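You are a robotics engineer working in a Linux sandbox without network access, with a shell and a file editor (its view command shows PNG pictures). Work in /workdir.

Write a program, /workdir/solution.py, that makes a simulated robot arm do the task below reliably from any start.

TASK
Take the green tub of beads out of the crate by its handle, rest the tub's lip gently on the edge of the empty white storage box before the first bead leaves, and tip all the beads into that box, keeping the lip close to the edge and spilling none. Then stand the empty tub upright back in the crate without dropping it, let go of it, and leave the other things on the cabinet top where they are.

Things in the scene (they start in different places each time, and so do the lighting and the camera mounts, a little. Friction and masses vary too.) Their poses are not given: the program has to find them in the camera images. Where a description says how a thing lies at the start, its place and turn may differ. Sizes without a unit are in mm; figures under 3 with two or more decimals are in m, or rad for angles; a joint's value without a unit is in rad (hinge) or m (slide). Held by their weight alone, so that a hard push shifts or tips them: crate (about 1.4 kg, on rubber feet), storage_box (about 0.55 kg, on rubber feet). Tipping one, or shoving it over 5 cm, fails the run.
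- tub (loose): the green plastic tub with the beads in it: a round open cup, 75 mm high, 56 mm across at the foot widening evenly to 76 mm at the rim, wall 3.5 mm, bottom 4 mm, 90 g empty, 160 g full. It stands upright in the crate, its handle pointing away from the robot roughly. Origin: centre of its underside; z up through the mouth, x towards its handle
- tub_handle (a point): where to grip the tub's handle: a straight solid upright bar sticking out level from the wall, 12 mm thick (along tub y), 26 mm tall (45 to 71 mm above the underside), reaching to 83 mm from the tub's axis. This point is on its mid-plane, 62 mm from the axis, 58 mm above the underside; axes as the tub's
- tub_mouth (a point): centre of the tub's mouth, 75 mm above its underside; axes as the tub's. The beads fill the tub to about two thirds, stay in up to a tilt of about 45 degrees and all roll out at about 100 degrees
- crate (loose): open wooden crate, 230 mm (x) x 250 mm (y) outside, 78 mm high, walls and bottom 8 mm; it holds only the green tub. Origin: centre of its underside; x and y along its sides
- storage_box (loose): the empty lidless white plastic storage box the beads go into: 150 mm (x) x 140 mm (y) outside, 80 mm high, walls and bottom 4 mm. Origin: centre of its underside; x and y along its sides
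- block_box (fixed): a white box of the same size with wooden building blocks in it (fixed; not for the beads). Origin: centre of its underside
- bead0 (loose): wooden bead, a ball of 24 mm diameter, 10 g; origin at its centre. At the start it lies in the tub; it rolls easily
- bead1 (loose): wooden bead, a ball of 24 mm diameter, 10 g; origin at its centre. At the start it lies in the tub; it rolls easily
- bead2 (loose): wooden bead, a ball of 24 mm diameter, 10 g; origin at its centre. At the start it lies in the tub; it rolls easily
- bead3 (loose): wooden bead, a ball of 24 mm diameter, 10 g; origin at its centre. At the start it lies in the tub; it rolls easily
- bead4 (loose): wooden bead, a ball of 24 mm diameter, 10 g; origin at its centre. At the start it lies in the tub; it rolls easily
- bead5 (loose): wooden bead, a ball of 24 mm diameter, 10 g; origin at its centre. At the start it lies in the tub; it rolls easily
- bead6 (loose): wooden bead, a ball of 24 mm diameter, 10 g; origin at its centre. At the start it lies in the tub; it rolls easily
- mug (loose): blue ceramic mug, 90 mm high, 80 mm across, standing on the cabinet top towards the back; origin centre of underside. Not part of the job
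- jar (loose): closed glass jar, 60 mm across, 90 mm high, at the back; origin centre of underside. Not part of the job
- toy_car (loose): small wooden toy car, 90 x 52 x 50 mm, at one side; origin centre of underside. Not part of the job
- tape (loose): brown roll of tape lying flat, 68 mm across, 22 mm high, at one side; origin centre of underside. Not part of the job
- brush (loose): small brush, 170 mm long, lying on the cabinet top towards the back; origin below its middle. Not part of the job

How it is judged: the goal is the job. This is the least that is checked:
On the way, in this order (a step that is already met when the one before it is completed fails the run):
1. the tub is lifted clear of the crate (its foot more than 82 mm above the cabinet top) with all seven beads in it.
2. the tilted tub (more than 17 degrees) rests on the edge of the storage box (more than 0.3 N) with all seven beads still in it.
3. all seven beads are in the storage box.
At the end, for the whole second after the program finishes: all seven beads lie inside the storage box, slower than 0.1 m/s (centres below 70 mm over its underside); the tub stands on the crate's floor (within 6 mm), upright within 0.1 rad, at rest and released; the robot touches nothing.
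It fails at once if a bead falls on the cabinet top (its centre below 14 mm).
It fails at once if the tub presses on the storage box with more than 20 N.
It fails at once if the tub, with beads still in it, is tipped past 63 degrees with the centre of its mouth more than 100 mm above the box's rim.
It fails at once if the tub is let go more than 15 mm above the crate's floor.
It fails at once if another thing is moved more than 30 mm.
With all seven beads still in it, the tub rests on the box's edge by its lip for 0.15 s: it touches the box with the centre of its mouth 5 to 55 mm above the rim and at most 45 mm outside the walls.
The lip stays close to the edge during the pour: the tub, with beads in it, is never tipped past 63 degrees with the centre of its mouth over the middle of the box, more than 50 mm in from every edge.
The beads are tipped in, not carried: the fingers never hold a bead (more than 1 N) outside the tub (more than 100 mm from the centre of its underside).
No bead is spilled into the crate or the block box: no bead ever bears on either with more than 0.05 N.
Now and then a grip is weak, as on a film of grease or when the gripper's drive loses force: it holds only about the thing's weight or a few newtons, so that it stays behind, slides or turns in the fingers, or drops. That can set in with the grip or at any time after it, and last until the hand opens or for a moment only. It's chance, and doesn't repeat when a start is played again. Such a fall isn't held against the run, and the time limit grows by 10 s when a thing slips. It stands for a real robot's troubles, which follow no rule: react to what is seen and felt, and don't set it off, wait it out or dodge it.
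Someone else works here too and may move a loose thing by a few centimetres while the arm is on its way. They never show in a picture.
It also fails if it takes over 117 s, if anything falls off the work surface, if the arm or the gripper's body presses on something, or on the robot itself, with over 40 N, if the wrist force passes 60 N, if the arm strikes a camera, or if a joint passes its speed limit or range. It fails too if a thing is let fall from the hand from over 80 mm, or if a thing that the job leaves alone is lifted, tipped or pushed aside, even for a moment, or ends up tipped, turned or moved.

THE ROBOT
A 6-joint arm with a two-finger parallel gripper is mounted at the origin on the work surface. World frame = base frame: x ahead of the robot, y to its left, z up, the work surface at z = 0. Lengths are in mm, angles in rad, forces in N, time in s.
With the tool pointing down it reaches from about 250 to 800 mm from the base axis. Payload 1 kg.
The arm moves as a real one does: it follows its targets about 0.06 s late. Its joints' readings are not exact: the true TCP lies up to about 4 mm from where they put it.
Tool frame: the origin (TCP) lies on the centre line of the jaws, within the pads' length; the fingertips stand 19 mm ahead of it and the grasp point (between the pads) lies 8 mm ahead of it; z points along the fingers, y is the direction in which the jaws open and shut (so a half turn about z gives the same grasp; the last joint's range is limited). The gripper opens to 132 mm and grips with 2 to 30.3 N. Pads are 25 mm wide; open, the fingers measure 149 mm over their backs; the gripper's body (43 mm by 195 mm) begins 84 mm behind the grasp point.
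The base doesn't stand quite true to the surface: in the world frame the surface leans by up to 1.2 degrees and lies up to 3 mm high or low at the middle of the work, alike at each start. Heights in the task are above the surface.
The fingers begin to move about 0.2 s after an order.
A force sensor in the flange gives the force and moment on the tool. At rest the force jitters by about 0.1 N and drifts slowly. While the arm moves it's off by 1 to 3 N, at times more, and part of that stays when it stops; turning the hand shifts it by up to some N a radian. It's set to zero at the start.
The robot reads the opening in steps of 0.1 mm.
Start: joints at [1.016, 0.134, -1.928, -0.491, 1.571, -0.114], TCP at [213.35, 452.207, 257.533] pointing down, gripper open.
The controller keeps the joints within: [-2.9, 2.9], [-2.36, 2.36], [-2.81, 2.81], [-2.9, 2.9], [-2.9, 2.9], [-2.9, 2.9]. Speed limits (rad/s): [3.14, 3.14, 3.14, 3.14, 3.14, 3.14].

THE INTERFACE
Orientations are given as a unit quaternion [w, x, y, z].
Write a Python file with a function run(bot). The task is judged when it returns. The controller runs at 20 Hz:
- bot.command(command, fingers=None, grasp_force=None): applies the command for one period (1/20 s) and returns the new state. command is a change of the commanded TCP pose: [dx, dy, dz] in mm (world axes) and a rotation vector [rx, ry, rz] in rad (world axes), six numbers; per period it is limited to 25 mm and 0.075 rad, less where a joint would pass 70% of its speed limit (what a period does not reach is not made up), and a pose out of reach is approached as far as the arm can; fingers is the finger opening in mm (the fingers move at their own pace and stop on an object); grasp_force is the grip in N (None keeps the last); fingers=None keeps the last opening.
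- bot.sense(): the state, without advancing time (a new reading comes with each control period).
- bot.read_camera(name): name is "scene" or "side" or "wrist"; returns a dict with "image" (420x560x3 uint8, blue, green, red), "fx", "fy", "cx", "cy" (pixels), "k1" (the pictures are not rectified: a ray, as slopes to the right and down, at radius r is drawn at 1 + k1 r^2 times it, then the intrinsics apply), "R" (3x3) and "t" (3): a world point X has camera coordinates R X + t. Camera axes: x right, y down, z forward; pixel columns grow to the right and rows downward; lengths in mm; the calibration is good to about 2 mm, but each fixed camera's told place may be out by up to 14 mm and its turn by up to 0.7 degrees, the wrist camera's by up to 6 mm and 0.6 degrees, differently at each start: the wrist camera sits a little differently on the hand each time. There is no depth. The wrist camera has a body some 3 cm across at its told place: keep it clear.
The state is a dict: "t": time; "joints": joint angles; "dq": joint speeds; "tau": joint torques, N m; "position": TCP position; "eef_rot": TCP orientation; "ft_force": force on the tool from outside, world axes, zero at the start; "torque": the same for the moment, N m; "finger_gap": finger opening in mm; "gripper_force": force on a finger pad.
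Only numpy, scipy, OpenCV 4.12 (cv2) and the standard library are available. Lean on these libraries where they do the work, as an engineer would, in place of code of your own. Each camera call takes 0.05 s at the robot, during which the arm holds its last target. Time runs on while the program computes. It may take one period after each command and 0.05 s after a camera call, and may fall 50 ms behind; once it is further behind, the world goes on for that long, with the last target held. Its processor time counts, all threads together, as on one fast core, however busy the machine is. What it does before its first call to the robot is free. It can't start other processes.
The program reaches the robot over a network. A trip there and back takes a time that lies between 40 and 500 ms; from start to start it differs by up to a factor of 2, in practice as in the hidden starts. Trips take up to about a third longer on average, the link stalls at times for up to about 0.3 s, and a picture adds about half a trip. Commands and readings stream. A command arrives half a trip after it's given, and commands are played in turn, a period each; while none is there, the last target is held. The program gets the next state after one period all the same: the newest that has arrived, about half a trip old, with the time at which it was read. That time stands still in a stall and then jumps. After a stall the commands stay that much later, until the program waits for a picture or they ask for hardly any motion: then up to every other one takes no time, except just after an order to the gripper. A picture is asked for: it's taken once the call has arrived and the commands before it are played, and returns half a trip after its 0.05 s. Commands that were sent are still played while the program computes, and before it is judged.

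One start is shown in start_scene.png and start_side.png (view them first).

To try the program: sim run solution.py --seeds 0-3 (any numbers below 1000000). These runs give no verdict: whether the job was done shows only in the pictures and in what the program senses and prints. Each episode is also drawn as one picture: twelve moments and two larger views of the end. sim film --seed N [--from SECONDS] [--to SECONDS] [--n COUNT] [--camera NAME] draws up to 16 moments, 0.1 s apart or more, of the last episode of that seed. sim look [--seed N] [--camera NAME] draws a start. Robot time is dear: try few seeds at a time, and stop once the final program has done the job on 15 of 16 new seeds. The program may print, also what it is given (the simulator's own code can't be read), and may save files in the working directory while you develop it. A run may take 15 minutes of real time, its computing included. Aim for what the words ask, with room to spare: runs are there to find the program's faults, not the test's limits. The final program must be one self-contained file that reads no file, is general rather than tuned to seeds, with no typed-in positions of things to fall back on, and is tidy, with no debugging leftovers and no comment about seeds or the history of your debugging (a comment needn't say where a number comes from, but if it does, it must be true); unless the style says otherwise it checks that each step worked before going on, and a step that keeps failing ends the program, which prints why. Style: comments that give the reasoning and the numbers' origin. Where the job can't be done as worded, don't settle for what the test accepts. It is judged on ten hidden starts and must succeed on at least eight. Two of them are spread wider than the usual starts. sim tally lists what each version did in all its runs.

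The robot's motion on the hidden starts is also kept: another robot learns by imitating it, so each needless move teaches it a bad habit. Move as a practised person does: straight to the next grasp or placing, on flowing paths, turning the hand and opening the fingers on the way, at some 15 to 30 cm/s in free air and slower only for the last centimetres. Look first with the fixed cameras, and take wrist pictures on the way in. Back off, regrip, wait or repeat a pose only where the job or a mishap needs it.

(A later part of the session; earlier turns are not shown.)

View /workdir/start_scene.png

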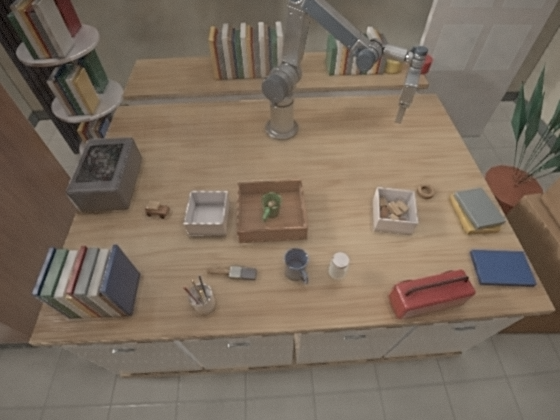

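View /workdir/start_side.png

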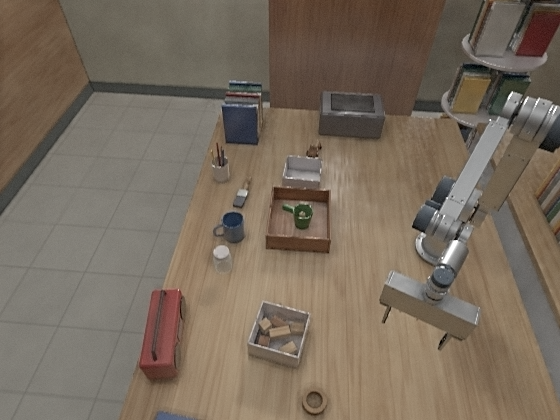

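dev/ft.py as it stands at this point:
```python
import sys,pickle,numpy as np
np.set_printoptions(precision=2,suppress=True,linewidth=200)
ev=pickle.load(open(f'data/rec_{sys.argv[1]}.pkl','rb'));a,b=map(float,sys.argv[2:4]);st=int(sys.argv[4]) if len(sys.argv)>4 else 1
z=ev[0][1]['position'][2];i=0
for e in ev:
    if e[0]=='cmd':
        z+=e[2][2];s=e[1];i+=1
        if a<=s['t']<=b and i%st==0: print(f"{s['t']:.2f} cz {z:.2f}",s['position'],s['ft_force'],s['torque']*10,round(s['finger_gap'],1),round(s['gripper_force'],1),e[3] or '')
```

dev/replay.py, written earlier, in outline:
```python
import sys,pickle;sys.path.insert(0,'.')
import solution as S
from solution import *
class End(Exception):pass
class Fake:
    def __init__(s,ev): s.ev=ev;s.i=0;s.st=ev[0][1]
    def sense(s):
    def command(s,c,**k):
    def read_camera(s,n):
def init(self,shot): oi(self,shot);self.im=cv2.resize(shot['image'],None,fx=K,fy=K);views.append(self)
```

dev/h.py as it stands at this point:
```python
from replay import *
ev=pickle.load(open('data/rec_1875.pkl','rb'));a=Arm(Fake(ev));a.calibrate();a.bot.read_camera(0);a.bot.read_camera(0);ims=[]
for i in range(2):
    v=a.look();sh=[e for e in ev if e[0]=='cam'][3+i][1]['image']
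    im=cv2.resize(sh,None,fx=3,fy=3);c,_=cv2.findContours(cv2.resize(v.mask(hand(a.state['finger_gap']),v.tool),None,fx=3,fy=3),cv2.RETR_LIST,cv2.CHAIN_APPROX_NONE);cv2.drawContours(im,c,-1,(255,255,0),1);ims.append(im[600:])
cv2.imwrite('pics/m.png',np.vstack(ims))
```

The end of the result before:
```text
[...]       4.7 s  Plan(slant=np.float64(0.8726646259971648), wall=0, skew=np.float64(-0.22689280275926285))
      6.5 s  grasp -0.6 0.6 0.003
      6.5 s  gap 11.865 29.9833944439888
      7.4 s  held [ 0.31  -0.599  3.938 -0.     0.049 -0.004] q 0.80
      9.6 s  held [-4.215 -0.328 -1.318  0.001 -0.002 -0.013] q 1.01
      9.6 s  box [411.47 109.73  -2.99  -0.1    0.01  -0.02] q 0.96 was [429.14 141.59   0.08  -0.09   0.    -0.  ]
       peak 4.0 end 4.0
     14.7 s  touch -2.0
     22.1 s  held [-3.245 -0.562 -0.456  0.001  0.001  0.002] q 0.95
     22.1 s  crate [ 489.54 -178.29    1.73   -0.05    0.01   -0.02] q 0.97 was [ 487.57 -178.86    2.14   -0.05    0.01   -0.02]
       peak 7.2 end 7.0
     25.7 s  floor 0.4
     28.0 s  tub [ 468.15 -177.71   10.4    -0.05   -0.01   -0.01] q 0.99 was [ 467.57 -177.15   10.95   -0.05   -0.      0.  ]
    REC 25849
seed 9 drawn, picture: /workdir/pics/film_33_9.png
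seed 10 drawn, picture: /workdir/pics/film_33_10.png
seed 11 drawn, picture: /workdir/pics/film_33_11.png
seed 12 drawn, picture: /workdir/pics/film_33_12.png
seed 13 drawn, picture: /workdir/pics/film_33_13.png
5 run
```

```bash
cd /workdir; python3 dev/replay.py 31055 >/dev/null; cp pics/m.png pics/m2.png; python3 dev/ft.py 31055 6.2 11 2;  python3 dev/replay.py 23128 40609 >/dev/null;  python3 dev/ft.py 40609 5.5 8.2 2; sim film --seed 9 --from 6.5 --to 11 --n 16 --camera side
```

View /workdir/pics/m2.png

View /workdir/pics/m.png

View /workdir/pics/film_33_9.png

```text
6.20 cz 76.50 [ 503.3  -253.39   76.62] [-1.72 -1.94 -1.01] [ 1.03 -3.82  0.38] 56.0 0.0 
6.32 cz 76.50 [ 503.16 -253.69   76.62] [-1.41 -2.16 -0.56] [ 1.03 -3.81  0.52] 56.0 0.0 
6.41 cz 76.50 [ 503.06 -253.88   76.6 ] [-1.44 -2.03 -0.96] [ 0.91 -4.03  0.48] 46.2 0.0 
6.52 cz 76.50 [ 502.97 -254.05   76.61] [-1.22 -1.94 -0.98] [ 0.99 -3.88  0.43] 21.9 0.0 
6.61 cz 76.50 [ 502.95 -254.23   76.71] [-1.43 -1.35  1.66] [ 0.26  0.31 -0.59] 11.9 30.0 
6.70 cz 77.75 [ 502.95 -254.26   76.72] [-1.39 -1.43  1.75] [ 0.5   0.29 -0.67] 11.9 29.9 
6.81 cz 84.29 [ 502.94 -254.24   76.67] [-1.44 -2.35  0.02] [ 0.36 -4.04  0.69] 12.0 5.9 
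6.91 cz 92.63 [ 502.87 -254.22   76.81] [-1.68 -2.48 -1.11] [ 0.12 -4.03  0.85] 12.0 3.8 
7.01 cz 96.37 [ 502.93 -254.25   77.48] [-2.37 -2.24 -1.27] [ 0.41 -4.27  0.68] 12.0 3.7 
7.55 cz 96.61 [ 502.85 -254.46   98.58] [-1.94 -2.2  -0.77] [ 1.02 -3.78  0.13] 11.9 3.7 
7.61 cz 99.95 [ 502.83 -254.43   98.56] [-1.75 -2.4  -0.35] [ 1.14 -3.49  0.29] 11.9 3.7 
7.72 cz 111.25 [ 502.83 -254.41   98.57] [-1.9  -2.7  -1.09] [ 1.13 -3.61  0.26] 11.9 3.7 
7.83 cz 131.53 [ 502.91 -254.39   98.69] [-1.72 -1.98 -1.69] [ 1.07 -4.15  0.31] 11.9 3.7 
7.91 cz 157.28 [ 502.57 -254.24   99.01] [-1.81 -2.31 -1.95] [ 1.06 -4.49  0.37] 11.9 3.7 
8.04 cz 177.32 [ 501.   -253.12  107.08] [-0.9  -2.07 -2.72] [ 0.96 -4.47  0.51] 6.7 0.0 
8.13 cz 184.86 [ 501.46 -251.68  125.08] [-1.41 -2.12 -2.35] [ 0.66 -4.1   0.63] 0.9 0.0 
8.25 cz 186.54 [ 503.99 -247.55  155.47] [ 0.06 -4.09  2.76] [ 0.24 -2.82  0.99] 0.4 0.0 
8.35 cz 187.20 [ 505.24 -239.27  173.67] [-2.23 -2.04 -1.71] [ 0.58 -3.65  0.51] 0.4 0.0 
8.45 cz 187.85 [ 507.5  -230.15  185.26] [-2.54 -3.77 -2.55] [-0.11 -3.71  0.69] 0.4 0.0 
8.53 cz 188.49 [ 507.5  -221.7   187.65] [-4.41 -3.7   0.35] [-0.28 -3.84  0.68] 0.4 0.0 
8.64 cz 189.13 [ 506.76 -210.43  188.9 ] [-4.05 -2.53 -1.46] [-0.69 -3.89  0.79] 0.4 0.0 
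8.74 cz 189.76 [ 504.52 -199.2   189.14] [-4.58 -2.12 -0.29] [-1.03 -3.76  0.68] 0.4 0.0 
8.83 cz 190.38 [ 502.16 -188.63  189.74] [-4.39 -3.83 -0.86] [-1.39 -3.53  0.81] 0.4 0.0 
8.95 cz 190.99 [ 498.41 -174.49  190.64] [-5.14 -2.4  -2.34] [-2.02 -3.28  0.65] 0.4 0.0 
9.03 cz 191.60 [ 495.24 -163.84  191.23] [-5.93 -3.34 -3.49] [-2.01 -3.22  0.83] 0.4 0.0 
9.15 cz 192.20 [ 490.23 -148.11  192.08] [-5.52 -1.96 -0.39] [-2.31 -2.69  0.79] 0.4 0.0 
9.24 cz 192.79 [ 485.91 -135.03  192.74] [-4.98 -2.51 -0.41] [-2.54 -2.44  0.59] 0.4 0.0 
9.35 cz 193.38 [ 480.21 -119.84  193.51] [-5.83 -1.82 -1.67] [-2.63 -2.07  0.6 ] 0.4 0.0 
9.45 cz 193.88 [ 474.69 -105.54  194.22] [-7.52 -2.62 -2.3 ] [-2.85 -1.79  0.65] 0.4 0.0 
9.55 cz 194.22 [469.42 -89.17 194.95] [-5.38 -1.72 -1.18] [-3.04 -1.34  0.5 ] 0.4 0.0 
9.64 cz 194.36 [464.65 -73.15 195.59] [-7.5  -0.11 -0.  ] [-2.89 -1.07  0.56] 0.4 0.0 
9.75 cz 194.38 [458.89 -54.3  195.97] [-6.96 -0.29  0.63] [-2.7  -0.57  0.38] 0.4 0.0 
10.39 cz 194.47 [452.77 -30.89 195.38] [-6.27  0.02 -0.86] [-2.87 -0.3   0.39] 0.4 0.0 
10.49 cz 195.02 [452.64 -30.57 195.22] [-6.5   0.17 -0.69] [-2.91 -0.37  0.44] 0.4 0.0 
10.58 cz 195.93 [452.57 -30.41 195.14] [-6.67 -0.12 -0.74] [-2.74 -0.4   0.48] 0.4 0.0 
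10.68 cz 196.24 [452.46 -30.67 195.3 ] [-6.59 -0.41 -1.08] [-2.84 -0.32  0.38] 0.4 0.0 
10.78 cz 194.63 [451.68 -33.38 195.63] [-6.9  -0.04 -1.51] [-2.68 -0.53  0.44] 0.4 0.0 
10.89 cz 189.86 [449.9  -41.15 196.64] [-5.17  0.19 -0.26] [-2.44 -0.47  0.6 ] 0.4 0.0 
10.99 cz 180.78 [447.43 -52.53 197.51] [-5.8   1.52 -0.7 ] [-2.22 -0.38  0.51] 0.4 0.0 
5.54 cz 118.93 [ 560.66 -314.87  117.99] [1.5  2.32 1.26] [-2.44 -3.55  0.12] 56.0 0.0 
5.74 cz 116.11 [ 560.68 -314.82  117.97] [1.05 2.23 1.12] [-2.53 -3.62  0.31] 56.0 0.0 
5.83 cz 109.99 [ 561.07 -314.59  117.56] [1.57 1.68 2.67] [-2.07 -2.91  0.21] 56.0 0.0 
5.94 cz 106.12 [ 561.46 -314.19  111.95] [2.19 2.26 1.92] [-2.82 -3.74  0.37] 56.0 0.0 
6.02 cz 102.91 [ 558.81 -312.75  109.06] [1.42 2.8  1.6 ] [-2.32 -3.65  0.33] 56.0 0.0 
6.13 cz 96.69 [ 552.13 -308.19  103.99] [1.27 0.95 0.42] [-1.97 -3.58  0.43] 56.0 0.0 
6.20 cz 88.25 [ 547.05 -303.93  101.01] [-0.58  1.75 -0.35] [-1.45 -3.79 -0.2 ] 56.0 0.0 
6.34 cz 81.06 [ 545.94 -304.47   97.55] [2.54 1.81 1.16] [-2.12 -3.78  0.42] 56.0 0.0 
6.43 cz 76.84 [ 539.57 -302.2    90.99] [0.85 0.68 2.19] [-1.87 -3.97  0.28] 56.0 0.0 
6.53 cz 75.55 [ 530.13 -298.49   83.03] [1.2  2.5  0.92] [-1.44 -3.89  0.35] 56.0 0.0 
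6.63 cz 75.51 [ 520.65 -295.04   75.34] [1.81 2.52 0.69] [-1.64 -3.92  0.47] 56.0 0.1 {'fingers': 0, 'grasp_force': 30}
6.72 cz 75.51 [ 516.46 -293.25   71.46] [1.48 1.92 1.18] [-1.75 -3.82  0.38] 56.0 0.1 
6.83 cz 75.51 [ 515.58 -293.11   70.78] [1.08 2.24 1.02] [-1.36 -3.98  0.24] 56.0 0.0 
6.94 cz 75.51 [ 515.88 -293.5    71.56] [1.27 2.05 1.13] [-1.53 -3.98  0.2 ] 56.0 0.0 
7.03 cz 75.51 [ 515.7  -294.13   72.06] [1.04 2.38 0.67] [-1.45 -3.86  0.3 ] 56.0 0.0 
7.14 cz 75.51 [ 515.41 -295.17   72.72] [1.78 1.1  0.11] [-1.74 -4.22  0.69] 39.3 0.1 
7.23 cz 75.51 [ 515.26 -295.54   73.01] [0.49 2.33 0.42] [-1.11 -3.79 -0.19] 18.1 5.7 
7.34 cz 75.64 [ 515.2  -295.87   73.27] [0.95 2.35 0.91] [-1.57 -3.64 -0.07] 11.9 30.4 
7.43 cz 79.38 [ 515.19 -295.91   73.29] [1.  2.4 0.8] [-1.34 -4.08 -0.5 ] 11.9 30.4 
7.53 cz 87.72 [ 515.19 -295.91   73.3 ] [1.09 2.46 1.45] [-1.49 -4.13 -0.46] 11.9 30.4 
7.62 cz 94.26 [ 515.16 -295.95   73.33] [0.95 2.45 0.45] [-1.58 -4.82 -0.29] 11.9 30.4 
7.72 cz 95.51 [ 515.   -295.99   75.68] [ 0.85  1.28 -1.27] [-2.06 -7.48  0.3 ] 11.9 30.4 
picture: /workdir/pics/part_1_9.png
```

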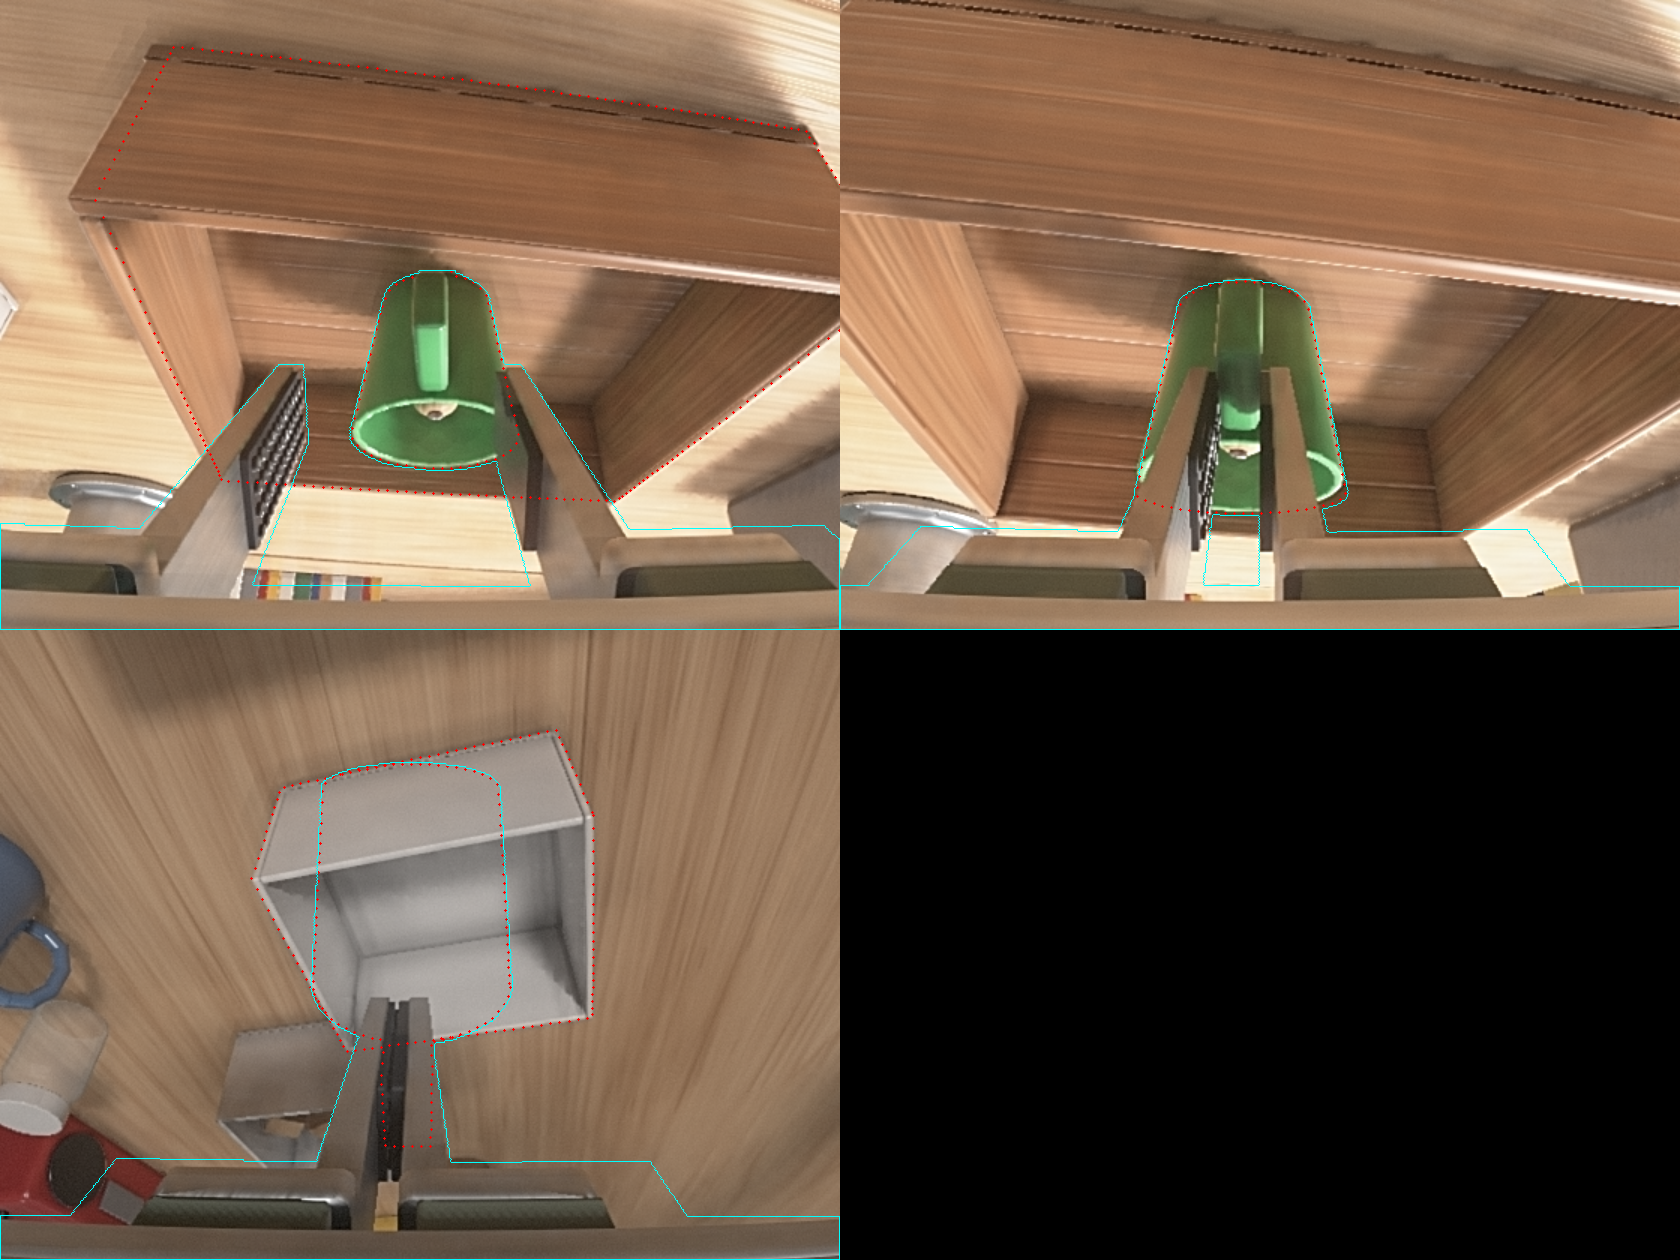

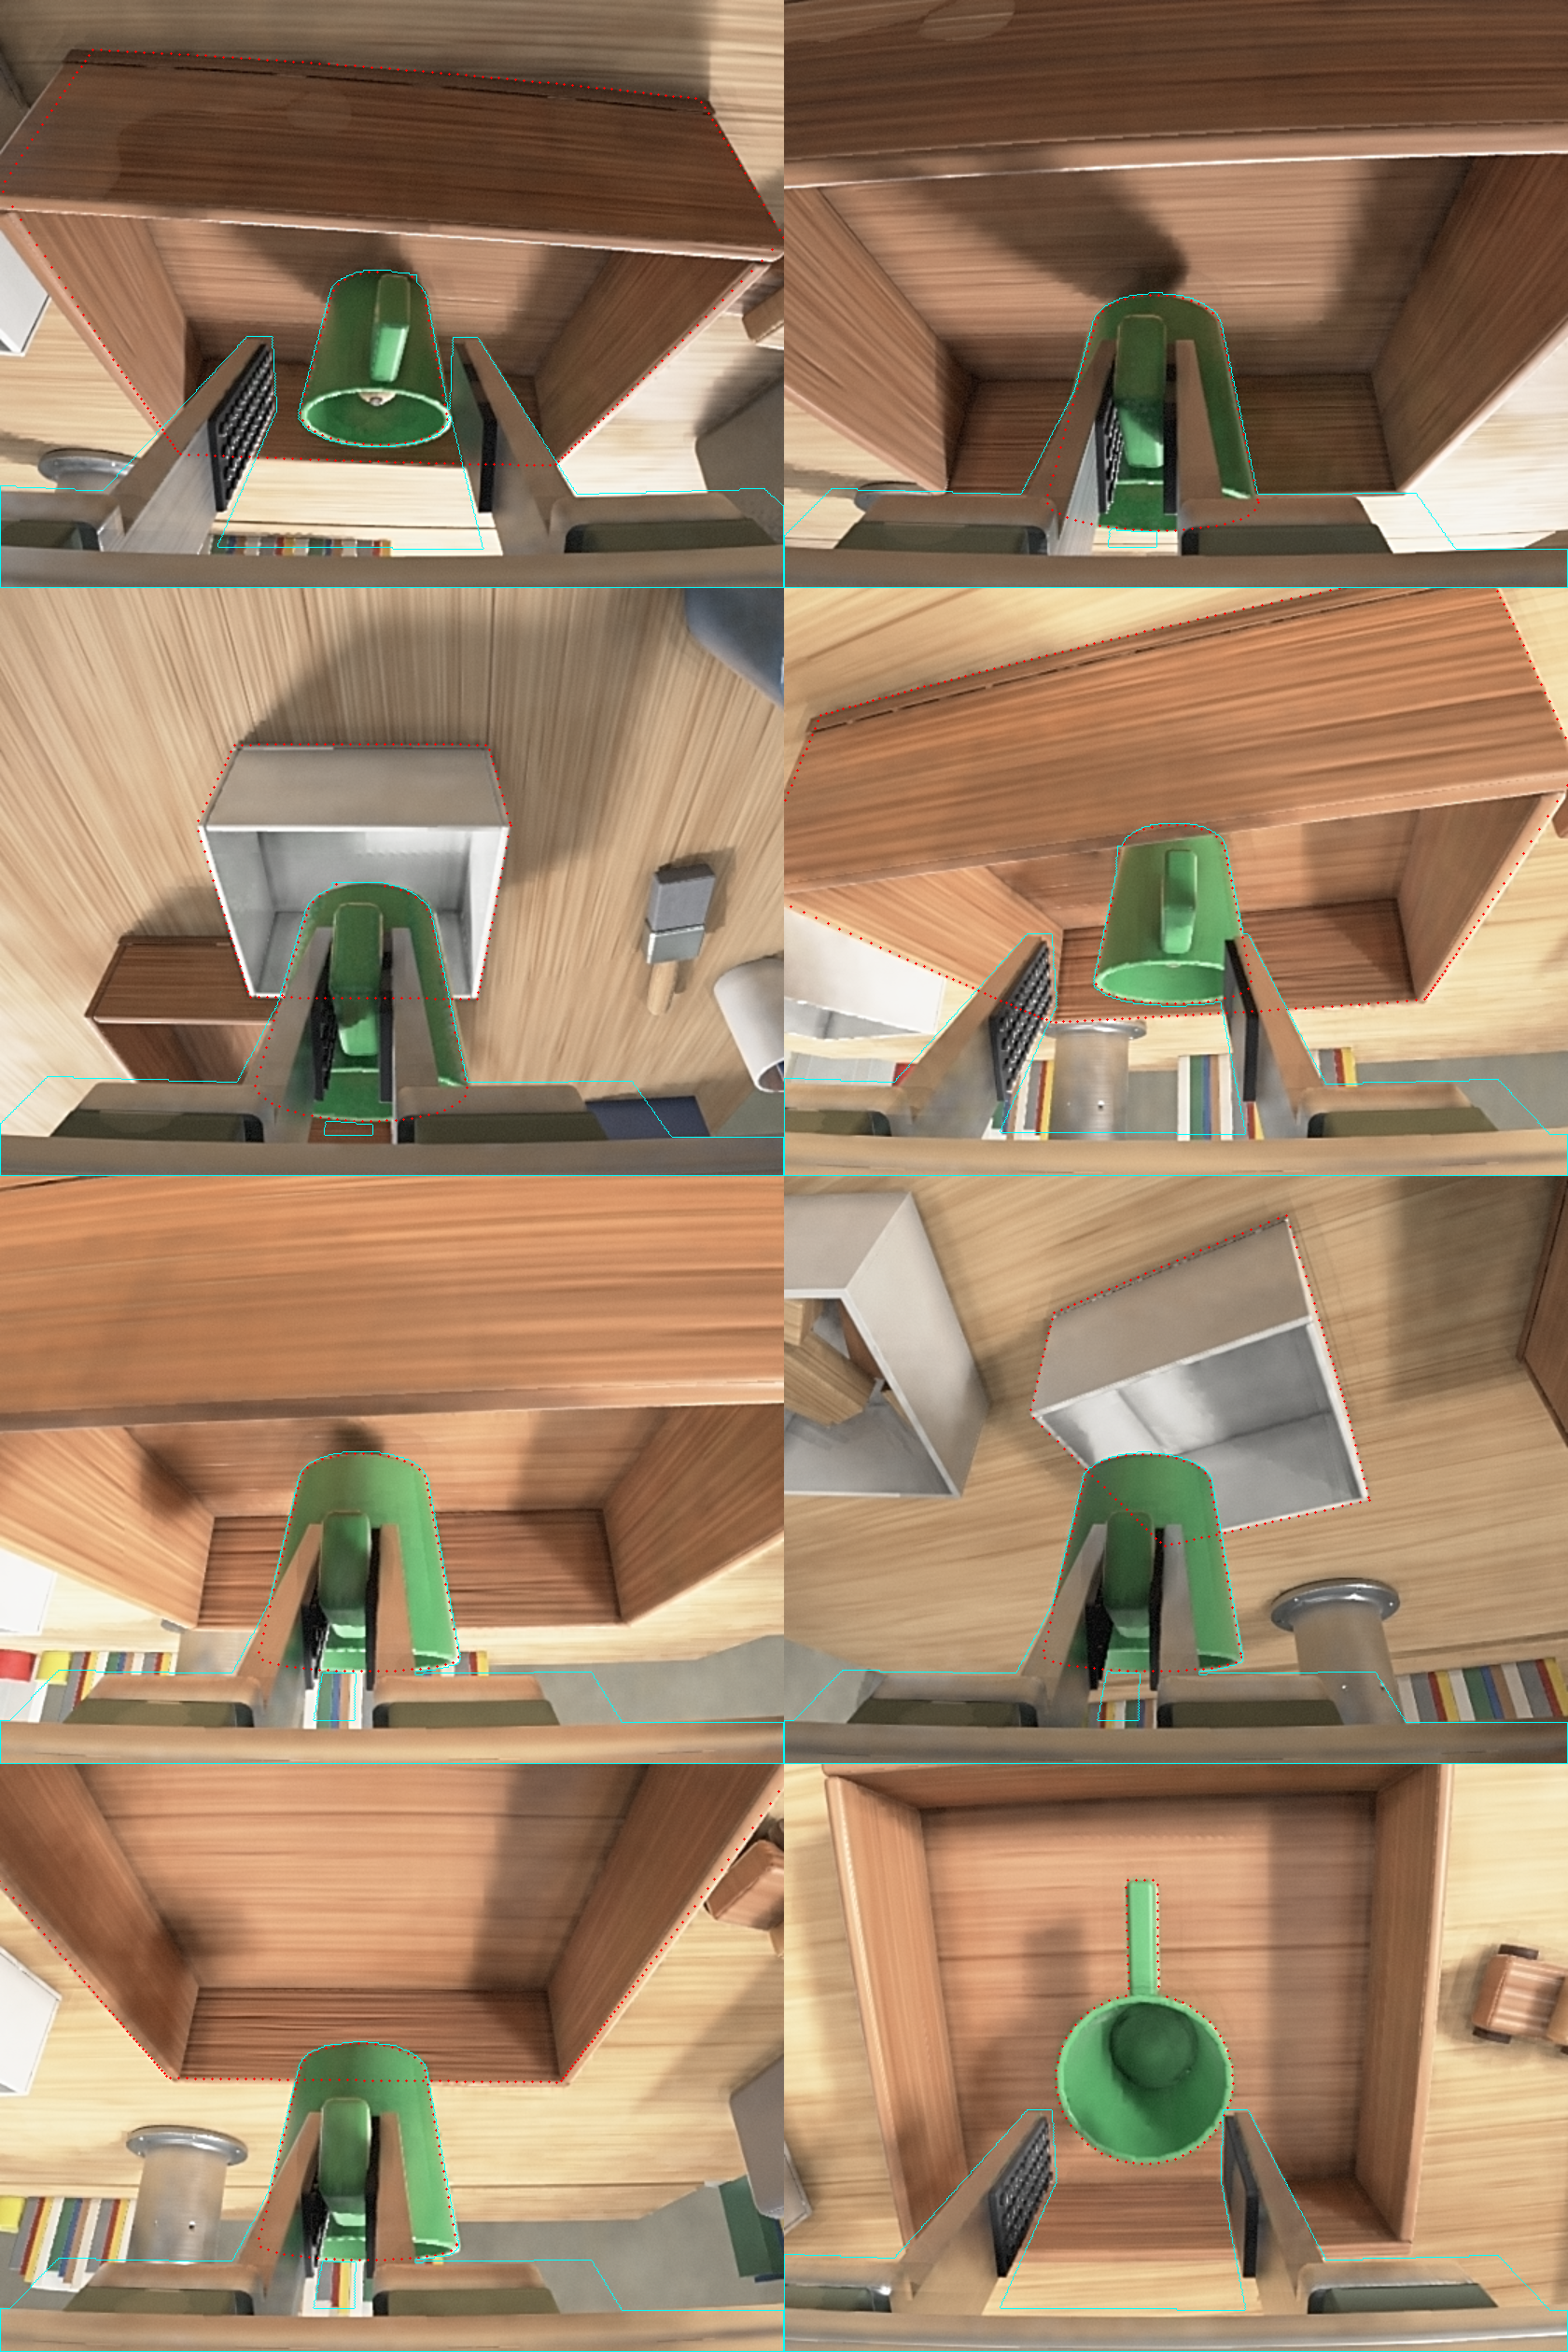

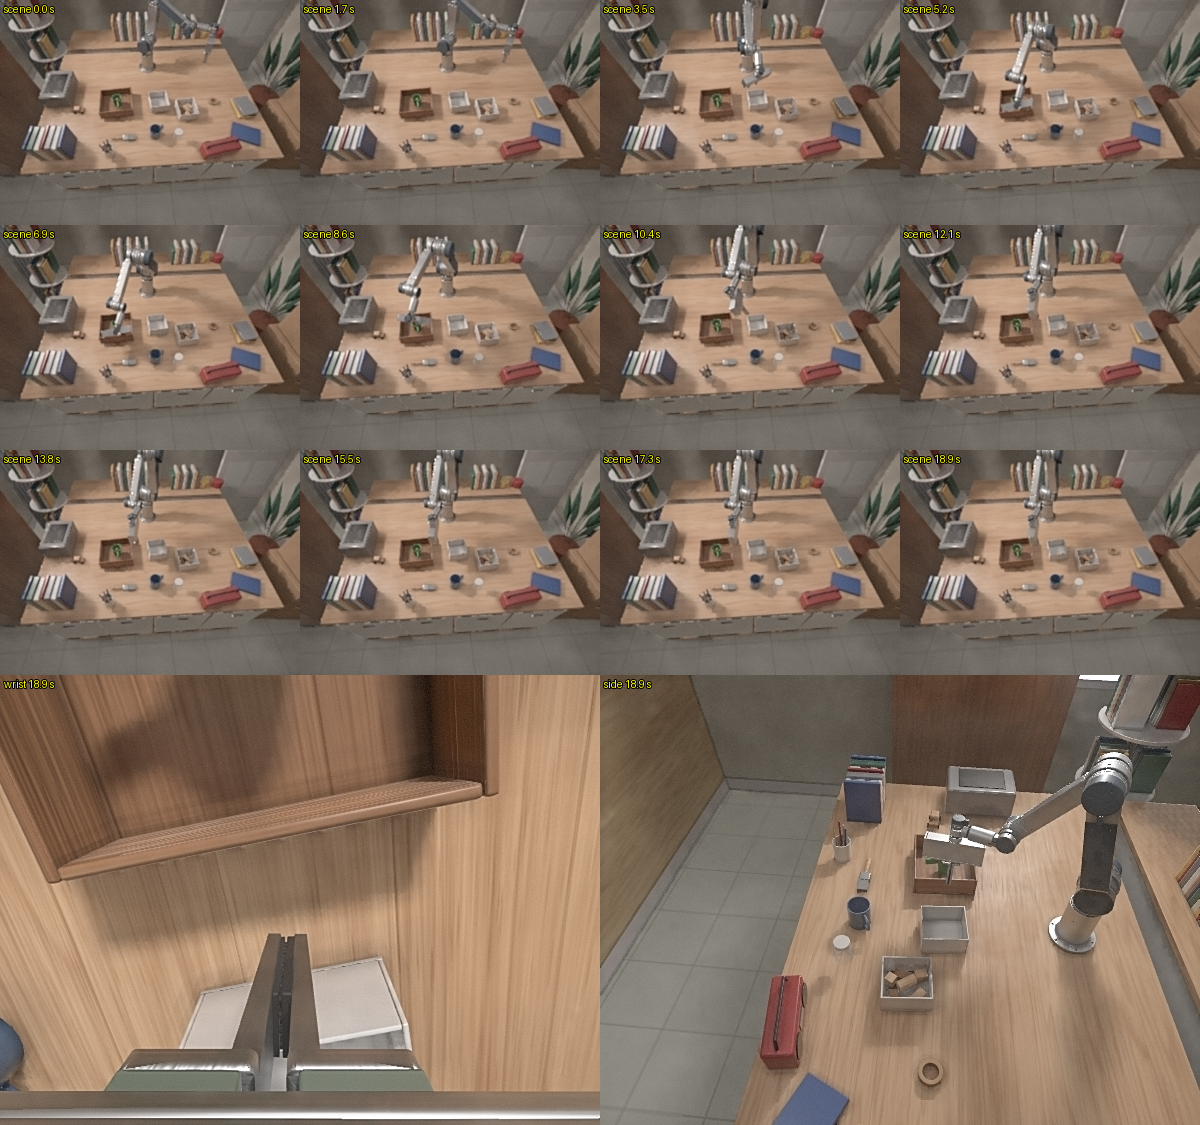

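```bash
cd /workdir; cat > dev/h.py <<'E'
from replay import *
import replay
ims=[]
def f3(view,feature,solids,*a,**k):
    r=of(view,feature,solids,*a,**k)
    if solids is BOX and view.hidden.any():
        c=view.project(apply(r[0],[[0,0,50]]))[0].astype(int);Z=3
        x0,y0=max(c[0]-140,0),max(c[1]-120,0)
        im=cv2.resize(view.raw,None,fx=Z,fy=Z,interpolation=cv2.INTER_CUBIC);w=cv2.cvtColor(cv2.resize(np.clip(view.warm*400,0,255).astype(np.uint8),None,fx=Z,fy=Z),cv2.COLOR_GRAY2BGR)
        V=BOX[0]
        for i in range(8):
            for j in range(i):
                if (V[i]!=V[j]).sum()==1:
                    for q in view.project(apply(r[0],np.linspace(V[i],V[j],14))):
                        for m in(im,w):cv2.circle(m,tuple(np.round((q+.5)*Z-.5).astype(int)),1,(0,0,255),-1)
        ims.append(np.hstack([m[y0*Z:(y0+200)*Z,x0*Z:(x0+280)*Z] for m in(im,w)]))
    return r
S.fit=f3
def init(self,shot): oi(self,shot);self.raw=shot['image']
View.__init__=init
for k in sys.argv[1:]:
    try: S.run(Fake(pickle.load(open(f'data/rec_{k}.pkl','rb'))))
    except End: pass
cv2.imwrite('pics/m.png',np.vstack(ims))
E
python3 dev/h.py 1875 11085 23128 >/dev/null
```

View /workdir/pics/m.png

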